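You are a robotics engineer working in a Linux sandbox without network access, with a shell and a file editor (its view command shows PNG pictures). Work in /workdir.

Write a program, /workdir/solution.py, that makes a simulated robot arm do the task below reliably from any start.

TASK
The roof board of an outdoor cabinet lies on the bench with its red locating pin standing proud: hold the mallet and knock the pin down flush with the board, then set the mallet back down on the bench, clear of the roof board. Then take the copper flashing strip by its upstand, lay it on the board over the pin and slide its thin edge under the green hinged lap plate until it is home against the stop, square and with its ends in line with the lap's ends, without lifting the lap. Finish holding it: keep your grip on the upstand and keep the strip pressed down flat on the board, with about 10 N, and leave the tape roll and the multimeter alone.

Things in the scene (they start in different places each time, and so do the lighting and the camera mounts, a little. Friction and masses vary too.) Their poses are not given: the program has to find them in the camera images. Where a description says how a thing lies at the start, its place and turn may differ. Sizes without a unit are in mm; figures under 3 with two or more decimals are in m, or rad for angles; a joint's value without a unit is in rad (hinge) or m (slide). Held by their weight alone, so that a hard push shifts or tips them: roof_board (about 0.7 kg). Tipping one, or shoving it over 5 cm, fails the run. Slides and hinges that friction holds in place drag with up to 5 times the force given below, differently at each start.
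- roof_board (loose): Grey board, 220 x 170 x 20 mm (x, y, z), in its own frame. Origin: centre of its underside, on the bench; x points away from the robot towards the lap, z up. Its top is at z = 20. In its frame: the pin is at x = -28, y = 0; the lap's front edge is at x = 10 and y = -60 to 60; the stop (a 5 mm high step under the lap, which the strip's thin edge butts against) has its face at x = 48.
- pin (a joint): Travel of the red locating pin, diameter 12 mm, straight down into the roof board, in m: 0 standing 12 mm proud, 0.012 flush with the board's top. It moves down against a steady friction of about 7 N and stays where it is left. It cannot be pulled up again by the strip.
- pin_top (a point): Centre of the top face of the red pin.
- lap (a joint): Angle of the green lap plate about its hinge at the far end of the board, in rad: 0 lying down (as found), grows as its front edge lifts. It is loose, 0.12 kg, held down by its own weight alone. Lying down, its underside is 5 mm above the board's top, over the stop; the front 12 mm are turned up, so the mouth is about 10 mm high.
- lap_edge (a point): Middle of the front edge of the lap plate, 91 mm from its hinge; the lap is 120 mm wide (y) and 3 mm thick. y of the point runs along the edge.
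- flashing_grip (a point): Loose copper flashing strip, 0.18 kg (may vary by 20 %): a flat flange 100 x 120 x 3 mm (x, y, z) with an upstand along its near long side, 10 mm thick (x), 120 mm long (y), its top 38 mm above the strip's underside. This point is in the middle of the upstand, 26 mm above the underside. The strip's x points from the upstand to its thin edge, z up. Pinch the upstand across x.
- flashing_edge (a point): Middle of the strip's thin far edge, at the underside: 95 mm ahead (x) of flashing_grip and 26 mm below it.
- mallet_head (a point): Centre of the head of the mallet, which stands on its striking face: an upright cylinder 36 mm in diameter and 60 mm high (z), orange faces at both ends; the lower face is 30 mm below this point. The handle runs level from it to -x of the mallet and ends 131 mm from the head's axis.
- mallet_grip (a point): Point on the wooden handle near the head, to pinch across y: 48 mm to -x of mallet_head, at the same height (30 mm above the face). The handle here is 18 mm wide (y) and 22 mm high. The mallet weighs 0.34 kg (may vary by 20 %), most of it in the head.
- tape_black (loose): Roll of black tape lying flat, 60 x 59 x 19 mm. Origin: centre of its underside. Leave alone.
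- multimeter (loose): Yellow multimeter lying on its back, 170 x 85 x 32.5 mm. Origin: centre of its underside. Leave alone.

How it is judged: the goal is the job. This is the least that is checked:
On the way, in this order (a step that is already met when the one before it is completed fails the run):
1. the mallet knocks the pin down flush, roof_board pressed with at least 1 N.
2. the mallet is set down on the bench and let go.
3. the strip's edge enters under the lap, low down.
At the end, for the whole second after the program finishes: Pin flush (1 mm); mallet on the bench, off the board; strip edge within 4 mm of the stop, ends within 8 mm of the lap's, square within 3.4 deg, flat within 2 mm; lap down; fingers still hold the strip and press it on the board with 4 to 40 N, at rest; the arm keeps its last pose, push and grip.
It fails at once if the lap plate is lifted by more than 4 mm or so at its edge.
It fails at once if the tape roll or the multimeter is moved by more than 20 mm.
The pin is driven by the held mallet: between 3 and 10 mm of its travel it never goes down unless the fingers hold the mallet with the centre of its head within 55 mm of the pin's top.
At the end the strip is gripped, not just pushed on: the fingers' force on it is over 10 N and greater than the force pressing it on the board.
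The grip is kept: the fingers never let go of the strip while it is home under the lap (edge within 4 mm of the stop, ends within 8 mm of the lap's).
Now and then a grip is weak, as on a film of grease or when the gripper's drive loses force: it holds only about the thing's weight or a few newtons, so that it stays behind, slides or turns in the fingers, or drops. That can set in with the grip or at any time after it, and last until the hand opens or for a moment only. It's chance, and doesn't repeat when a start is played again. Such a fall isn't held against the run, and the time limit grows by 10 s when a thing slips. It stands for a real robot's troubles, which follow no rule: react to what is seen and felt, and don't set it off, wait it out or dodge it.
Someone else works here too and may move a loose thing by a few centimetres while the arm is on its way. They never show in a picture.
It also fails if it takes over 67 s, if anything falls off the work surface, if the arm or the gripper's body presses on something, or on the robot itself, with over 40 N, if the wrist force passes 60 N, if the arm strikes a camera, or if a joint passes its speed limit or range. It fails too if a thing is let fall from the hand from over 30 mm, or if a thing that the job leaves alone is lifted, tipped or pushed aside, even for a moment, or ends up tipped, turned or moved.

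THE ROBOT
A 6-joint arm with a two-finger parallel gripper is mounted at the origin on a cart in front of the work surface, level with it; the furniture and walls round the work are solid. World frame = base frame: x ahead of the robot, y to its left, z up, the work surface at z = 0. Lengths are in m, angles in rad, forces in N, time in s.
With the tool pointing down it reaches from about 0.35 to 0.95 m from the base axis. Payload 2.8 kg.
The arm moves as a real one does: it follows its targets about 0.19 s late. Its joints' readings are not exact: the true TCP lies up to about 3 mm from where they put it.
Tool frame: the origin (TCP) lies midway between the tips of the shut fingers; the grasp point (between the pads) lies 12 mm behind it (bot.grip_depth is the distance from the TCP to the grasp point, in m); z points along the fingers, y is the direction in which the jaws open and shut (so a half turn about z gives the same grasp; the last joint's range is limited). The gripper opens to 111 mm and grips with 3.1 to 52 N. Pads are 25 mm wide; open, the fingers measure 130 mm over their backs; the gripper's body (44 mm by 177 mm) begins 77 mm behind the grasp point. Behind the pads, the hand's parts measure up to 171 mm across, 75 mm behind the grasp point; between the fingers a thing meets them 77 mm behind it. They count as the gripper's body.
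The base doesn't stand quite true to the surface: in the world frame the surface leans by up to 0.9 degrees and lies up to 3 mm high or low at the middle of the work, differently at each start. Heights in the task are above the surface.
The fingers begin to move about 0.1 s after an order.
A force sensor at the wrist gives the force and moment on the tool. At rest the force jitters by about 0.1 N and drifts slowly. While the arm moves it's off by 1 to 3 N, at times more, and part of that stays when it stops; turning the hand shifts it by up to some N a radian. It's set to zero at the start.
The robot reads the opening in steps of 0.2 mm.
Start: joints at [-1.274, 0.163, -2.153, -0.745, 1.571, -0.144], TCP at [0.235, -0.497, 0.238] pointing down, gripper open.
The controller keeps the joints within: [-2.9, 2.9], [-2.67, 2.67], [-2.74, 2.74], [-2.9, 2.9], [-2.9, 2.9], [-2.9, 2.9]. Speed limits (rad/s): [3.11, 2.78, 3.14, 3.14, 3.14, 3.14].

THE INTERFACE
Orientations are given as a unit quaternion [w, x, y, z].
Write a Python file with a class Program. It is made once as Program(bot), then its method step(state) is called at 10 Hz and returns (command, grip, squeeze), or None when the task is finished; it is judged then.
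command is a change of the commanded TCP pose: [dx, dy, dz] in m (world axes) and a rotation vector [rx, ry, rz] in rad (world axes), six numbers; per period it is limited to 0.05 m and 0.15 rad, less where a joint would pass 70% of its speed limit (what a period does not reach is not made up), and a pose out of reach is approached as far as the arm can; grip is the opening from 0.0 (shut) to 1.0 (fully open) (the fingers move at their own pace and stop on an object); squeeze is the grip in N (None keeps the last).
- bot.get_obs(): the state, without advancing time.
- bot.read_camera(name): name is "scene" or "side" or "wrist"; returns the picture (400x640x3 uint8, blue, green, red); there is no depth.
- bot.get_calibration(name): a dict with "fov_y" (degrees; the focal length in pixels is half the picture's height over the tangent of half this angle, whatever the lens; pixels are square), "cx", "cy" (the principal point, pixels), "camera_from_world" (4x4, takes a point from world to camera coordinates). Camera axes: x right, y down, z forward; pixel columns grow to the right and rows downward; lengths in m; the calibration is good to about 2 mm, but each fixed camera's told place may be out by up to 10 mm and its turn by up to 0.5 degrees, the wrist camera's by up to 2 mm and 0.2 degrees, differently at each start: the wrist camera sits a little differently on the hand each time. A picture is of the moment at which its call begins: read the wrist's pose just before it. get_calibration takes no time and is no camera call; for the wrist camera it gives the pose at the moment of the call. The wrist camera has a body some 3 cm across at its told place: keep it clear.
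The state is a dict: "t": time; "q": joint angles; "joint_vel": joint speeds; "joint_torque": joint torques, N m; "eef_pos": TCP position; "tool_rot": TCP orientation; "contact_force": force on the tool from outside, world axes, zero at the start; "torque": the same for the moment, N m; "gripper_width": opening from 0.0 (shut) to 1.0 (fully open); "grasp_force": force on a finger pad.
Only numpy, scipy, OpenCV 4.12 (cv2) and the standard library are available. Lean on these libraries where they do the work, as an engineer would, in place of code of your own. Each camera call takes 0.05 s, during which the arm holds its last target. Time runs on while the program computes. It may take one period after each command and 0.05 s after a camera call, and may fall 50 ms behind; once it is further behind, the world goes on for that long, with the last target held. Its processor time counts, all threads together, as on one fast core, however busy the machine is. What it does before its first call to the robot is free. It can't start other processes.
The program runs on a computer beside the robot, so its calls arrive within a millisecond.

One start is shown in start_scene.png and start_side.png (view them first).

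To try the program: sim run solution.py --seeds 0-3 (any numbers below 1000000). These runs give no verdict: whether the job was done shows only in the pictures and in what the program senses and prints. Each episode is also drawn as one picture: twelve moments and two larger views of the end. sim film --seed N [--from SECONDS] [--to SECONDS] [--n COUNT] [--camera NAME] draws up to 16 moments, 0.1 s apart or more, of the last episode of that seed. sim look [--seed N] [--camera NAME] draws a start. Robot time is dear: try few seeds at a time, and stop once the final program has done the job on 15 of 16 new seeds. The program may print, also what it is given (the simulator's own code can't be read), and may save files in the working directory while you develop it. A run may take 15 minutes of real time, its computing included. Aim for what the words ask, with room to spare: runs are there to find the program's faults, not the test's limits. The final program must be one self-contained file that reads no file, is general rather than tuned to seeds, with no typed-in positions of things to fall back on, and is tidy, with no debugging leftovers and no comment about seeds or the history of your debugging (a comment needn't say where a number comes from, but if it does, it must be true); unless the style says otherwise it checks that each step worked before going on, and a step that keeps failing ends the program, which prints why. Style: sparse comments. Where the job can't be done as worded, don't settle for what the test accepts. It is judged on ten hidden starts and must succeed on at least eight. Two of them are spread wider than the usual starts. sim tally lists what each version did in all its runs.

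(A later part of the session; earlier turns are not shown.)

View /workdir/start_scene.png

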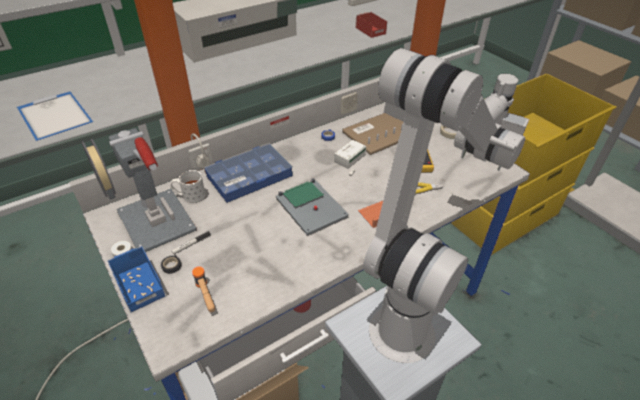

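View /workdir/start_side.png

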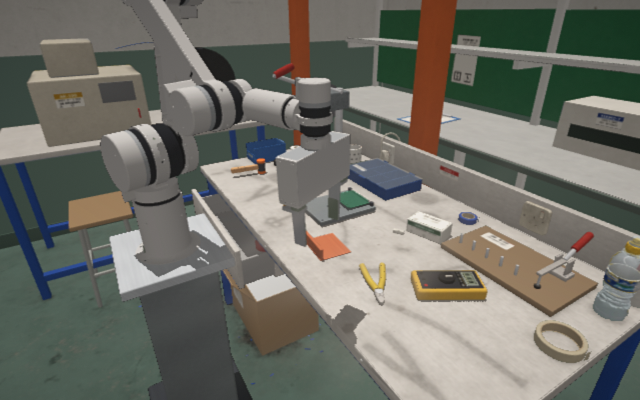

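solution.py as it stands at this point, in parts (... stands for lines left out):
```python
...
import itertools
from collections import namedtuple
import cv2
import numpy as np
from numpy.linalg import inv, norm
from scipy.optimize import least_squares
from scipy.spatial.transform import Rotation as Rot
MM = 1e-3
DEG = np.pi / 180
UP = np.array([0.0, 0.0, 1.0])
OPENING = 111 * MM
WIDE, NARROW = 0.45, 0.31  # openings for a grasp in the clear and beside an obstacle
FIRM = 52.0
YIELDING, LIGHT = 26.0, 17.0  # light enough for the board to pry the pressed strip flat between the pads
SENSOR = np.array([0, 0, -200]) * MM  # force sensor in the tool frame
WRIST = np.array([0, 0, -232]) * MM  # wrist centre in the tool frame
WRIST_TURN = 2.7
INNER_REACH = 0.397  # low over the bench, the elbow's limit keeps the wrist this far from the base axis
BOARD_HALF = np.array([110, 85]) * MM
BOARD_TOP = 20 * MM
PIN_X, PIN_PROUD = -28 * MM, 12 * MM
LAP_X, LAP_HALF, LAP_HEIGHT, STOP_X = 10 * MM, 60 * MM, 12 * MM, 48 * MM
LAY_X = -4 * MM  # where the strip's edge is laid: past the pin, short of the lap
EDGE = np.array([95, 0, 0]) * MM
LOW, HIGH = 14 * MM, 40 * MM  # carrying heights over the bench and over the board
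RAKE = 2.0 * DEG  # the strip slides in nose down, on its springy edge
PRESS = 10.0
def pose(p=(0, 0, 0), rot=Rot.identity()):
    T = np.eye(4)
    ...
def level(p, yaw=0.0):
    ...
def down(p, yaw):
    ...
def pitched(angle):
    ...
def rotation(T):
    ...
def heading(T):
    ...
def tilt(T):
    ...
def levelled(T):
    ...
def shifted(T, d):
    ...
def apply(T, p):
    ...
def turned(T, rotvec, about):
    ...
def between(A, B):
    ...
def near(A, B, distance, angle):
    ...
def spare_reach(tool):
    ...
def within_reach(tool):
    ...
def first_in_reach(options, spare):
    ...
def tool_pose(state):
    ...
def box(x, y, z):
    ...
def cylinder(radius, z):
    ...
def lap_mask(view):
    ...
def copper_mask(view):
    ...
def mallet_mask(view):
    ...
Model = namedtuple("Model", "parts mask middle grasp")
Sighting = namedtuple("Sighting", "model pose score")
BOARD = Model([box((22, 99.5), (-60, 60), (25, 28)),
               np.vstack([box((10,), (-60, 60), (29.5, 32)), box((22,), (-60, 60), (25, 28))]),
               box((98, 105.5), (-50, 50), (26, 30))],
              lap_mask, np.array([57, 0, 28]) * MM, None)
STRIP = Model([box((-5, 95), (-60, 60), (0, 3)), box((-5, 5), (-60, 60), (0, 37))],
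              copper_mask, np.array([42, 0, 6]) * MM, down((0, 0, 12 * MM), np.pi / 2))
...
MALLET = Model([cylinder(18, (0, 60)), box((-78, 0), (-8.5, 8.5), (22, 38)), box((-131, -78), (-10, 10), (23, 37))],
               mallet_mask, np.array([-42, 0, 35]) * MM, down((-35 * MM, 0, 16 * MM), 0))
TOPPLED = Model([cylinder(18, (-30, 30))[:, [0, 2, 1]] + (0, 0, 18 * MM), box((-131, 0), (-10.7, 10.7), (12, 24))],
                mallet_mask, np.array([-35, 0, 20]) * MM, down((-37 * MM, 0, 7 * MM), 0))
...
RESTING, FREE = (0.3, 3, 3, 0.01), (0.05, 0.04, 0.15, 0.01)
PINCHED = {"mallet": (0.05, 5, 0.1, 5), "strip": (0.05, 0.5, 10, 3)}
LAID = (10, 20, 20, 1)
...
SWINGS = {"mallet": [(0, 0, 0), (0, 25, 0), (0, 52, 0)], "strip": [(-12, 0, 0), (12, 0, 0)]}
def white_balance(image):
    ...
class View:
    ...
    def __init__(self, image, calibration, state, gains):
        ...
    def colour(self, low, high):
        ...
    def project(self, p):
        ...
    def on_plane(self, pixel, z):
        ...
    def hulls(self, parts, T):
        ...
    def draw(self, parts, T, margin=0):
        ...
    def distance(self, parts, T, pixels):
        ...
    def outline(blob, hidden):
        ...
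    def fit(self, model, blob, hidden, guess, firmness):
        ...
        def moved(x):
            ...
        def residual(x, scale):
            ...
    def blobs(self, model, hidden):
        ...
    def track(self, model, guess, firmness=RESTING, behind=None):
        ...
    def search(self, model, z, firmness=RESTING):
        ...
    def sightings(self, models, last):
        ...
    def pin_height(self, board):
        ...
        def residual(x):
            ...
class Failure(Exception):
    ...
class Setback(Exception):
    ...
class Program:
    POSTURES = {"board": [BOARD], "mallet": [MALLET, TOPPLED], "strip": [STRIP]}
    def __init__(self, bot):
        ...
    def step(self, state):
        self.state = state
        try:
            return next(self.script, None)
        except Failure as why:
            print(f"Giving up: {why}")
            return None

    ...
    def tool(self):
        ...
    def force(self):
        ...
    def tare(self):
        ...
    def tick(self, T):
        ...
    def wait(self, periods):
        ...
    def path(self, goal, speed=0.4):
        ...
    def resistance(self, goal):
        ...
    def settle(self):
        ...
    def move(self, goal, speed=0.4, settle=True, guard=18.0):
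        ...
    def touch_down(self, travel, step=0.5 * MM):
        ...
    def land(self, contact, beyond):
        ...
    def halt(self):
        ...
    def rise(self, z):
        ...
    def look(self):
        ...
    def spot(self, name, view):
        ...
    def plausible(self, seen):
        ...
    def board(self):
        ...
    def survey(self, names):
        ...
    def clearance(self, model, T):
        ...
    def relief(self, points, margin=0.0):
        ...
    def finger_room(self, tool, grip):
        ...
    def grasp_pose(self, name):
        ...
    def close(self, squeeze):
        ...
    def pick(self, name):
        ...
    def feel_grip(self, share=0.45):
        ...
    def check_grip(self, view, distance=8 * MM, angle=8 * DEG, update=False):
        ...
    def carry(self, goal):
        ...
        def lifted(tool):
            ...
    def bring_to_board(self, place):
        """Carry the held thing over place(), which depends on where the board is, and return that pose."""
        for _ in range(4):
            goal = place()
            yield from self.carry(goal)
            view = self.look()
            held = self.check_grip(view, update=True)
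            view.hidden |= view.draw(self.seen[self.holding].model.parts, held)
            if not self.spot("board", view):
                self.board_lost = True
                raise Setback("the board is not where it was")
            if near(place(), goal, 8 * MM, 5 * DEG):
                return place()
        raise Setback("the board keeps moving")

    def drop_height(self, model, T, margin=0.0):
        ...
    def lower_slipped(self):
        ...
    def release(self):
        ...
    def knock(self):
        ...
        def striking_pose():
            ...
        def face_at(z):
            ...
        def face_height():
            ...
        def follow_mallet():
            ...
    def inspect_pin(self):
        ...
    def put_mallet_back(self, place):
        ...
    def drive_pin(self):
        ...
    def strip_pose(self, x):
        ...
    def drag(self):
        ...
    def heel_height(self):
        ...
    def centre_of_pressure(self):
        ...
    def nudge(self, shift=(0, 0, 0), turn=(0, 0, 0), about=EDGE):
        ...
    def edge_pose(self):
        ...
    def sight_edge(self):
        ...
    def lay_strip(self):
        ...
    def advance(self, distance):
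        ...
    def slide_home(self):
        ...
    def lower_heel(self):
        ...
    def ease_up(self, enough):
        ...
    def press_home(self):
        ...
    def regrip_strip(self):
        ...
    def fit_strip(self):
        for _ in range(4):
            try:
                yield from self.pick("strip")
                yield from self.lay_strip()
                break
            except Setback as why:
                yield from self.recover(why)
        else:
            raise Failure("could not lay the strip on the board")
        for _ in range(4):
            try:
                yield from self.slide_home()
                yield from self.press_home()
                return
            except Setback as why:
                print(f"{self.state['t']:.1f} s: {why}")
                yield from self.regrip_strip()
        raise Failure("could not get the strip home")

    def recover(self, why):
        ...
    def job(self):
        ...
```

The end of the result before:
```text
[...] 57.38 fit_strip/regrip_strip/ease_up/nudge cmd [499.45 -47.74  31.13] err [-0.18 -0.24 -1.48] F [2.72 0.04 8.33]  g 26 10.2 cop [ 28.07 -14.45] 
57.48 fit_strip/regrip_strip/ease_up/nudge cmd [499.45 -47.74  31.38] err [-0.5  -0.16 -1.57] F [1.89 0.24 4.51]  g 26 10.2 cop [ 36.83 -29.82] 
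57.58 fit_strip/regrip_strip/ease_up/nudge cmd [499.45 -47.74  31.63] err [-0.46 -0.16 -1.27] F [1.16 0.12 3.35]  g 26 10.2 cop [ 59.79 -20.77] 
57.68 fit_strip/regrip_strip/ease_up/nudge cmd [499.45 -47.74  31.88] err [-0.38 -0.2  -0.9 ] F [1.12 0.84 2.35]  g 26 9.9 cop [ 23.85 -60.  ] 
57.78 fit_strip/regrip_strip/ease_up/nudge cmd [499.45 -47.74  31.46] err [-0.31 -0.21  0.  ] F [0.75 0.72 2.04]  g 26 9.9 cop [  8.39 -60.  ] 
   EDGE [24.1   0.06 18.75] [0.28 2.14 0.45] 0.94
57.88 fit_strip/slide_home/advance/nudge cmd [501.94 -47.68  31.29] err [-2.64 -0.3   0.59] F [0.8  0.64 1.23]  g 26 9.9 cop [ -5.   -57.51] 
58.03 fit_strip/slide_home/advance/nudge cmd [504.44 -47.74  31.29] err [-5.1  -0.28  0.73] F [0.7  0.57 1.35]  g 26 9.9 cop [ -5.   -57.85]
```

```bash
cd /workdir && cp solution.py v69.py && grep -n -A3 "^class Setback\|^class Failure" solution.py && python3 - <<'E'
s=open('solution.py').read()
old=s[s.index("        for _ in range(4):\n            try:\n                yield from self.slide_home()"):s.index('        raise Failure("could not get the strip home")')]
new='''        for attempt in range(5):
            try:
                if attempt:
                    yield from self.regrip_strip()
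                yield from self.slide_home()
                yield from self.press_home()
                return
            except Setback as why:
                print(f"{self.state['t']:.1f} s: {why}")
'''
s=s.replace(old,new).replace("except Failure as why:","except (Failure, Setback) as why:")
open('solution.py','w').write(s)
E
diff v69.py solution.py
cat > inj2.py <<'E'
class _Any(dict):
    def get(s,k,d=None): return [('lower_heel/nudge',.5,99,3.2,False),('regrip_strip/ease_up',.3,99,3.2,False)]
INJECT=_Any()
E
cat solution.py inj2.py dev.py > run.py; sim run run.py --seeds 511; cat solution.py dev.py > run.py; sim run run.py --seeds 515
```

```bash
cd /workdir && python3 -c "
import cv2,numpy as np
cv2.imwrite('m.png',np.vstack([cv2.imread('pics/film_96_%d.png'%i)[675:] for i in (508,509,510)]))"
```

View /workdir/m.png

```text
317:class Failure(Exception):
318-    """The job cannot go on."""
319-
320-
321:class Setback(Exception):
322-    """A step went wrong, and can be tried again with a fresh grip."""
323-
324-
348c348
<         except Failure as why:
---
>         except (Failure, Setback) as why:
936c936
<         for _ in range(4):
---
>         for attempt in range(5):
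937a938,939
>                 if attempt:
>                     yield from self.regrip_strip()
943d944
<                 yield from self.regrip_strip()
seed 511: ran (49.05 s, 0.1 s of it while the program computed)
  peaks (forces smoothed over 0.04 s; joint_speed as a share of its limit): {'wrist_N': 20.65, 'joint_speed': 0.51}
  printed:
    d/r8953
    knocked t 13.9 flush-vision -0.3 force 21.5 proud 0.18
    pin seen 0.53 at 15.4
    INJECT 34.0 ('lower_heel/nudge', 0.5, 99, 3.2, False)
    34.1 s: the grip on the strip gave way
    INJECT 37.0 ('regrip_strip/ease_up', 0.3, 99, 3.2, False)
    37.0 s: the grip on the strip gave way
    Done: strip 0.0 mm from the stop, 0.0 mm off line, 0.5 deg off square, pressed with 9.5 N
    end t 46.5
    edge [47.88 -0.09 18.38] [0.65 1.82 0.41] F [-8.45 -0.3   9.54] -> [-8.48 -0.22  9.35] cop [78.53 -9.74] grasp 50
seed 511 drawn, picture: /workdir/pics/film_97_511.png
1 run
seed 515: ran (38.28 s, 0.07 s of it while the program computed)
  peaks (forces smoothed over 0.04 s; joint_speed as a share of its limit): {'wrist_N': 24.34, 'joint_speed': 0.39}
  printed:
    d/r5631
    knocked t 14.5 flush-vision -0.3 force 23.7 proud 0.07
    pin seen 0.00 at 16.0
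    Done: strip 1.9 mm from the stop, -0.1 mm off line, -0.3 deg off square, pressed with 9.2 N
    end t 35.8
    edge [46.01 -0.17 16.85] [ 0.08  1.88 -0.37] F [-0.87 -0.21  9.21] -> [-0.75 -0.15  9.11] cop [81.36 -3.03] grasp 52
seed 515 drawn, picture: /workdir/pics/film_98_515.png
1 run
```

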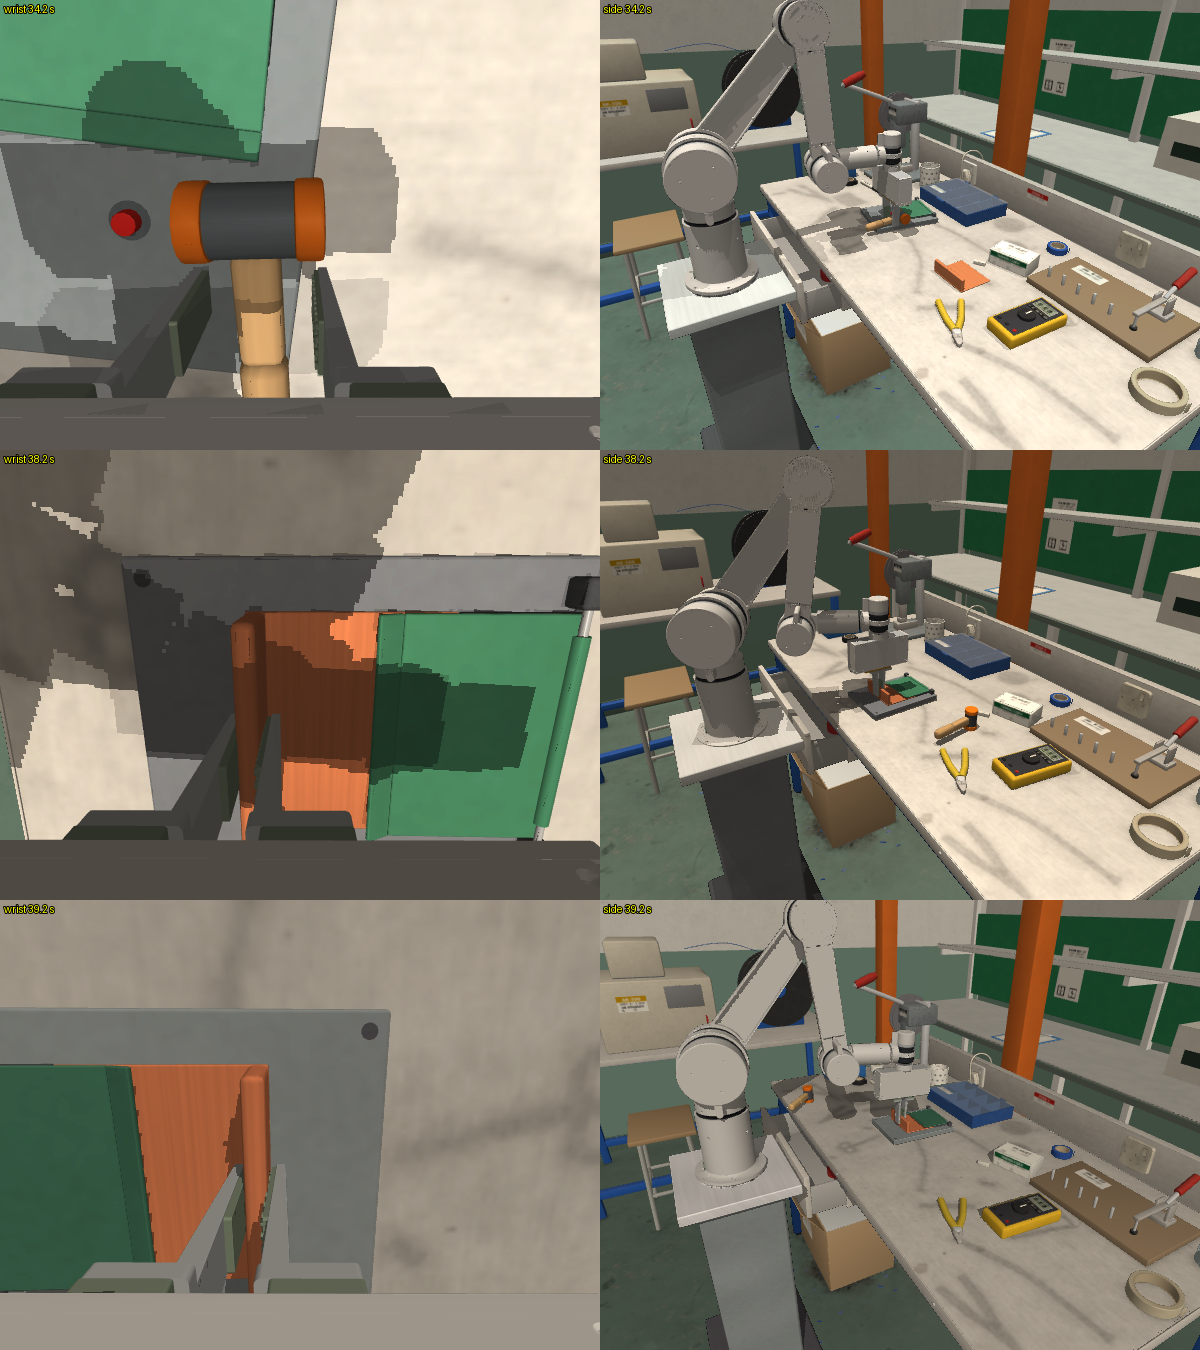

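```bash
cd /workdir && sim film --seed 508 --from 7 --to 34 --n 16 --camera wrist; cp $(ls -t pics/part_*_508.png | head -1) a.png;  sim film --seed 508 --from 7 --to 22 --n 16 --camera side; cp $(ls -t pics/part_*_508.png | head -1) b.png; sed -n 1,316p solution.py
```

View /workdir/a.png

```text
picture: /workdir/pics/part_3_508.png
picture: /workdir/pics/part_4_508.png
"""Knock the roof board's pin flush with the mallet, then slide the flashing home under the lap."""
import itertools
from collections import namedtuple

import cv2
import numpy as np
from numpy.linalg import inv, norm
from scipy.optimize import least_squares
from scipy.spatial.transform import Rotation as Rot

MM = 1e-3
DEG = np.pi / 180
UP = np.array([0.0, 0.0, 1.0])

OPENING = 111 * MM
WIDE, NARROW = 0.45, 0.31  # openings for a grasp in the clear and beside an obstacle
FIRM = 52.0
YIELDING, LIGHT = 26.0, 17.0  # light enough for the board to pry the pressed strip flat between the pads
SENSOR = np.array([0, 0, -200]) * MM  # force sensor in the tool frame
WRIST = np.array([0, 0, -232]) * MM  # wrist centre in the tool frame
WRIST_TURN = 2.7
INNER_REACH = 0.397  # low over the bench, the elbow's limit keeps the wrist this far from the base axis

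BOARD_HALF = np.array([110, 85]) * MM
BOARD_TOP = 20 * MM
PIN_X, PIN_PROUD = -28 * MM, 12 * MM
LAP_X, LAP_HALF, LAP_HEIGHT, STOP_X = 10 * MM, 60 * MM, 12 * MM, 48 * MM
LAY_X = -4 * MM  # where the strip's edge is laid: past the pin, short of the lap
EDGE = np.array([95, 0, 0]) * MM
LOW, HIGH = 14 * MM, 40 * MM  # carrying heights over the bench and over the board
RAKE = 2.0 * DEG  # the strip slides in nose down, on its springy edge
PRESS = 10.0


def pose(p=(0, 0, 0), rot=Rot.identity()):
    T = np.eye(4)
    T[:3, :3], T[:3, 3] = rot.as_matrix(), p
    return T


def level(p, yaw=0.0):
    return pose(p, Rot.from_euler("z", yaw))


def down(p, yaw):
    return pose(p, Rot.from_euler("xz", [np.pi, yaw]))


def pitched(angle):
    return pose(rot=Rot.from_euler("y", angle))


def rotation(T):
    return Rot.from_matrix(T[:3, :3])


def heading(T):
    return np.arctan2(T[1, 0], T[0, 0])


def tilt(T):
    return np.arccos(min(abs(T[2, 2]), 1.0))


def levelled(T):
    return level(T[:3, 3], heading(T))


def shifted(T, d):
    return level(d) @ T


def apply(T, p):
    return np.asarray(p) @ T[:3, :3].T + T[:3, 3]


def turned(T, rotvec, about):
    return level(about) @ pose(rot=Rot.from_rotvec(rotvec)) @ level(-about) @ T


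def between(A, B):
    """Translation and rotation vector, in world axes, that take A to B."""
    return B[:3, 3] - A[:3, 3], (rotation(B) * rotation(A).inv()).as_rotvec()


def near(A, B, distance, angle):
    d, r = between(A, B)
    return norm(d) < distance and norm(r) < angle


def spare_reach(tool):
    return norm(apply(tool, WRIST)[:2]) - INNER_REACH


def within_reach(tool):
    outward = apply(tool, WRIST) * (1, 1, 0)
    return shifted(tool, outward / norm(outward) * max(-spare_reach(tool), 0))


def first_in_reach(options, spare):
    return max(options, key=lambda option: min(spare(option), 2 * MM))


def tool_pose(state):
    return pose(state["eef_pos"], Rot.from_quat(state["tool_rot"], scalar_first=True))


def box(x, y, z):
    return np.array(list(itertools.product(x, y, z))) * MM


def cylinder(radius, z):
    turn = np.linspace(0, 2 * np.pi, 20, endpoint=False)
    return np.array([(radius * np.cos(a), radius * np.sin(a), h) for a in turn for h in z]) * MM


def lap_mask(view):
    return view.colour((55, 60, 15), (93, 255, 255))


def copper_mask(view):
    return view.colour((4, 70, 15), (15, 255, 255))


def mallet_mask(view):
    """Wood and orange, with the black middle of the head filled in between its two faces."""
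    mask = view.colour((6, 85, 15), (10, 255, 255))  # anything paler is its reflection in the bench
    mask |= view.colour((11, 55, 15), (19, 255, 255)) | view.colour((20, 55, 15), (29, 125, 255))
    orange = view.colour((6, 110, 15), (11, 255, 255)) | view.colour((12, 172, 15), (19, 255, 255))
    faces = cv2.findContours(orange, cv2.RETR_EXTERNAL, cv2.CHAIN_APPROX_SIMPLE)[0]
    reach = 0.06 * view.focal / (view.to_world[2, 3] - 0.06)
    faces = sorted((f for f in faces if len(f) > 7), key=len)[-8:]
    for a, b in itertools.combinations_with_replacement(faces, 2):
        both = np.vstack([a, b])
        if cv2.minEnclosingCircle(both)[1] < 0.75 * reach:
            cv2.fillConvexPoly(mask, cv2.convexHull(both), 255)
    return mask


# Convex parts and outline middle in the thing's frame (origin on its underside), and the TCP in a grasp.
Model = namedtuple("Model", "parts mask middle grasp")
Sighting = namedtuple("Sighting", "model pose score")

BOARD = Model([box((22, 99.5), (-60, 60), (25, 28)),
               np.vstack([box((10,), (-60, 60), (29.5, 32)), box((22,), (-60, 60), (25, 28))]),
               box((98, 105.5), (-50, 50), (26, 30))],
              lap_mask, np.array([57, 0, 28]) * MM, None)
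STRIP = Model([box((-5, 95), (-60, 60), (0, 3)), box((-5, 5), (-60, 60), (0, 37))],
              copper_mask, np.array([42, 0, 6]) * MM, down((0, 0, 12 * MM), np.pi / 2))
# The handle is pinched close to the head: on a longer lever a stiff pin turns it in the pads.
MALLET = Model([cylinder(18, (0, 60)), box((-78, 0), (-8.5, 8.5), (22, 38)), box((-131, -78), (-10, 10), (23, 37))],
               mallet_mask, np.array([-42, 0, 35]) * MM, down((-35 * MM, 0, 16 * MM), 0))
TOPPLED = Model([cylinder(18, (-30, 30))[:, [0, 2, 1]] + (0, 0, 18 * MM), box((-131, 0), (-10.7, 10.7), (12, 24))],
                mallet_mask, np.array([-35, 0, 20]) * MM, down((-37 * MM, 0, 7 * MM), 0))

# How firmly a fit is held to its guess: pixels per mm of height and per 10 mrad of roll, pitch and yaw.
RESTING, FREE = (0.3, 3, 3, 0.01), (0.05, 0.04, 0.15, 0.01)
PINCHED = {"mallet": (0.05, 5, 0.1, 5), "strip": (0.05, 0.5, 10, 3)}
LAID = (10, 20, 20, 1)
# How a thing is likely to turn in a weak grip, in degrees.
SWINGS = {"mallet": [(0, 0, 0), (0, 25, 0), (0, 52, 0)], "strip": [(-12, 0, 0), (12, 0, 0)]}


def white_balance(image):
    """Channel gains that make the bench grey."""
    px = image[:340:6, ::6].reshape(-1, 3).astype(float)
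    px = px[(px.min(1) > 0.5 * px.max(1)) & (px.min(1) < 250)]
    bench = np.median(px[px.sum(1) >= np.median(px.sum(1))], axis=0)
    return bench.min() / bench


class View:
    """One wrist picture, in which things are located by fitting their outlines."""

    def __init__(self, image, calibration, state, gains):
        self.image = cv2.transform(image, np.diag(gains))
        self.hsv = cv2.cvtColor(self.image, cv2.COLOR_BGR2HSV)
        self.focal = image.shape[0] / 2 / np.tan(calibration["fov_y"] * DEG / 2)
        self.centre = np.array([calibration["cx"], calibration["cy"]])
        self.from_world = np.array(calibration["camera_from_world"])
        self.to_world = inv(self.from_world)
        self.tool = tool_pose(state)
        gap = state["gripper_width"] * OPENING / MM / 2
        hand = [box((-23, 23), (-130, 130), (-125, -95)), box((-23, 23), (-gap - 35, gap + 35), (-100, -84))]
        for s in (-1, 1):
            hand.append(np.vstack([box((-13, 13), (s * gap, s * (gap + 8)), (1,)),
                                   box((-14, 14), (s * gap, s * (gap + 22)), (-92,))]))
        self.hidden = self.draw(hand, self.tool)

    def colour(self, low, high):
        return cv2.inRange(self.hsv, low, high)

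    def project(self, p):
        q = apply(self.from_world, p)
        return self.centre + self.focal * q[..., :2] / np.maximum(q[..., 2:], 0.01)

    def on_plane(self, pixel, z):
        ray = self.to_world[:3, :3] @ np.append((pixel - self.centre) / self.focal, 1)
        eye = self.to_world[:3, 3]
        return eye + ray * (z - eye[2]) / ray[2]

    def hulls(self, parts, T):
        for part in parts:
            px = self.project(apply(T, part))
            yield px[cv2.convexHull(px.astype(np.float32), returnPoints=False)[:, 0]]

    def draw(self, parts, T, margin=0):
        mask = np.zeros(np.add(self.hsv.shape[:2], 2 * margin), np.uint8)
        for hull in self.hulls(parts, T):
            cv2.fillConvexPoly(mask, np.round((hull + margin) * 16).astype(np.int32), 255, shift=4)
        return mask

    def distance(self, parts, T, pixels):
        """Signed distance of a blob's boundary pixels from the model's outline."""
        d = []
        for hull in self.hulls(parts, T):
            edge = np.roll(hull, -1, 0) - hull
            normal = edge[:, ::-1] * (1, -1) / (norm(edge, axis=1)[:, None] + 1e-9)
            d.append((pixels @ normal.T - (normal * hull).sum(1)).max(1))
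        return np.min(d, 0) + 0.5

    @staticmethod
    def outline(blob, hidden):
        pixels = np.vstack(cv2.findContours(blob, cv2.RETR_EXTERNAL, cv2.CHAIN_APPROX_NONE)[0])[:, 0]
        unsure = cv2.dilate(hidden, np.ones((7, 7)), borderType=cv2.BORDER_CONSTANT, borderValue=255)
        pixels = pixels[unsure[pixels[:, 1], pixels[:, 0]] == 0]
        return pixels[::1 + len(pixels) // 200].astype(float)

    def fit(self, model, blob, hidden, guess, firmness):
        pixels = self.outline(blob, hidden)
        if len(pixels) < 30:
            return Sighting(model, guess, 0.0)

        def moved(x):
            T = guess.copy()
            T[:3, :3] = guess[:3, :3] @ cv2.Rodrigues(x[3:] / 100)[0]
            T[:3, 3] += x[:3] * MM
            return T

        def residual(x, scale):
            d = self.distance(model.parts, moved(x), pixels)
            robust = d / np.sqrt(1 + np.abs(d) / scale + (d / scale / 3) ** 2)
            return np.append(robust, np.append([0.01, 0.01], firmness) * x)

        x = np.zeros(6)
        for scale in (6.0, 1.0):
            x = least_squares(residual, x, args=(scale,), max_nfev=10, ftol=3e-3, xtol=1e-3, x_scale=10).x
        T = moved(x)
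        shape = self.draw(model.parts, T) & ~hidden
        filled = cv2.countNonZero(shape & blob) / max(cv2.countNonZero(shape), 1)
        return Sighting(model, T, filled * np.mean(np.exp(-(self.distance(model.parts, T, pixels) / 3) ** 2)))

    def blobs(self, model, hidden):
        mask = cv2.morphologyEx(model.mask(self), cv2.MORPH_CLOSE, np.ones((3, 3)))
        return cv2.connectedComponentsWithStats(mask & ~hidden)

    def track(self, model, guess, firmness=RESTING, behind=None):
        hidden = self.hidden if behind is None else self.hidden | behind
        count, labels, _, _ = self.blobs(model, hidden)
        hits = np.bincount(labels[self.draw(model.parts, guess) > 0], minlength=count)
        hits[0] = 0
        keep = hits > max(40, 0.03 * hits.max())
        if not keep.any():
            return Sighting(model, guess, 0.0)
        return self.fit(model, (keep * 255).astype(np.uint8)[labels], hidden, guess, firmness)

    def search(self, model, z, firmness=RESTING):
        _, labels, stats, centres = self.blobs(model, self.hidden)
        yaws = np.arange(-80, 81, 20) if model is BOARD else np.arange(-180, 180, 20)
        starts = []
        for i in np.flatnonzero(stats[1:, cv2.CC_STAT_AREA] > 300) + 1:
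            middle = self.on_plane(centres[i], z + model.middle[2])
            guesses = [level(middle, yaw * DEG) @ level(-model.middle) for yaw in yaws]
            size = cv2.countNonZero(self.draw(model.parts, guesses[0], margin=200))
            if not 0.5 * size < stats[i, cv2.CC_STAT_AREA] < 2.5 * size:
                continue
            blob = (labels == i).astype(np.uint8) * 255
            pixels = self.outline(blob, self.hidden)
            if len(pixels) >= 30:
                starts += [(np.abs(self.distance(model.parts, T, pixels)).mean() / np.sqrt(size), blob, T)
                           for T in guesses]
        best = Sighting(model, None, 0.0)
        for _, blob, T in sorted(starts, key=lambda start: start[0])[:5]:
            best = max(best, self.fit(model, blob, self.hidden, T, firmness), key=lambda s: s.score)
            if best.score > 0.9:
                break
        return best

    def sightings(self, models, last):
        """Candidate fits of a thing, the likeliest first."""
        if last is not None:
            yield self.track(last.model, levelled(last.pose))
        for model in models:
            yield self.search(model, 0.0)
        if last is not None and last.model is not BOARD:
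            for model in models:
                yield self.search(model, BOARD_TOP)
            yield self.track(last.model, last.pose, FREE)
            for model in models:
                yield self.search(model, BOARD_TOP, FREE)

    def pin_height(self, board):
        """How proud the pin stands, from the length of its outline seen at a slant."""
        foot = board @ level((PIN_X, 0, BOARD_TOP))
        red = self.colour((0, 110, 15), (5, 255, 255)) | self.colour((170, 110, 15), (180, 255, 255))
        red &= self.draw([cylinder(11, (0, 14))], foot)
        if cv2.countNonZero(red) < 120:
            return 0.0  # right down, it is hidden by the dark ring round it
        pixels = self.outline(red, np.zeros_like(red))

        def residual(x):
            return self.distance([cylinder(x[2], (0, x[3]))], shifted(foot, (x[0] * MM, x[1] * MM, 0)), pixels)

        return abs(least_squares(residual, [0, 0, 6, 3], loss="soft_l1", max_nfev=25).x[3]) * MM
```

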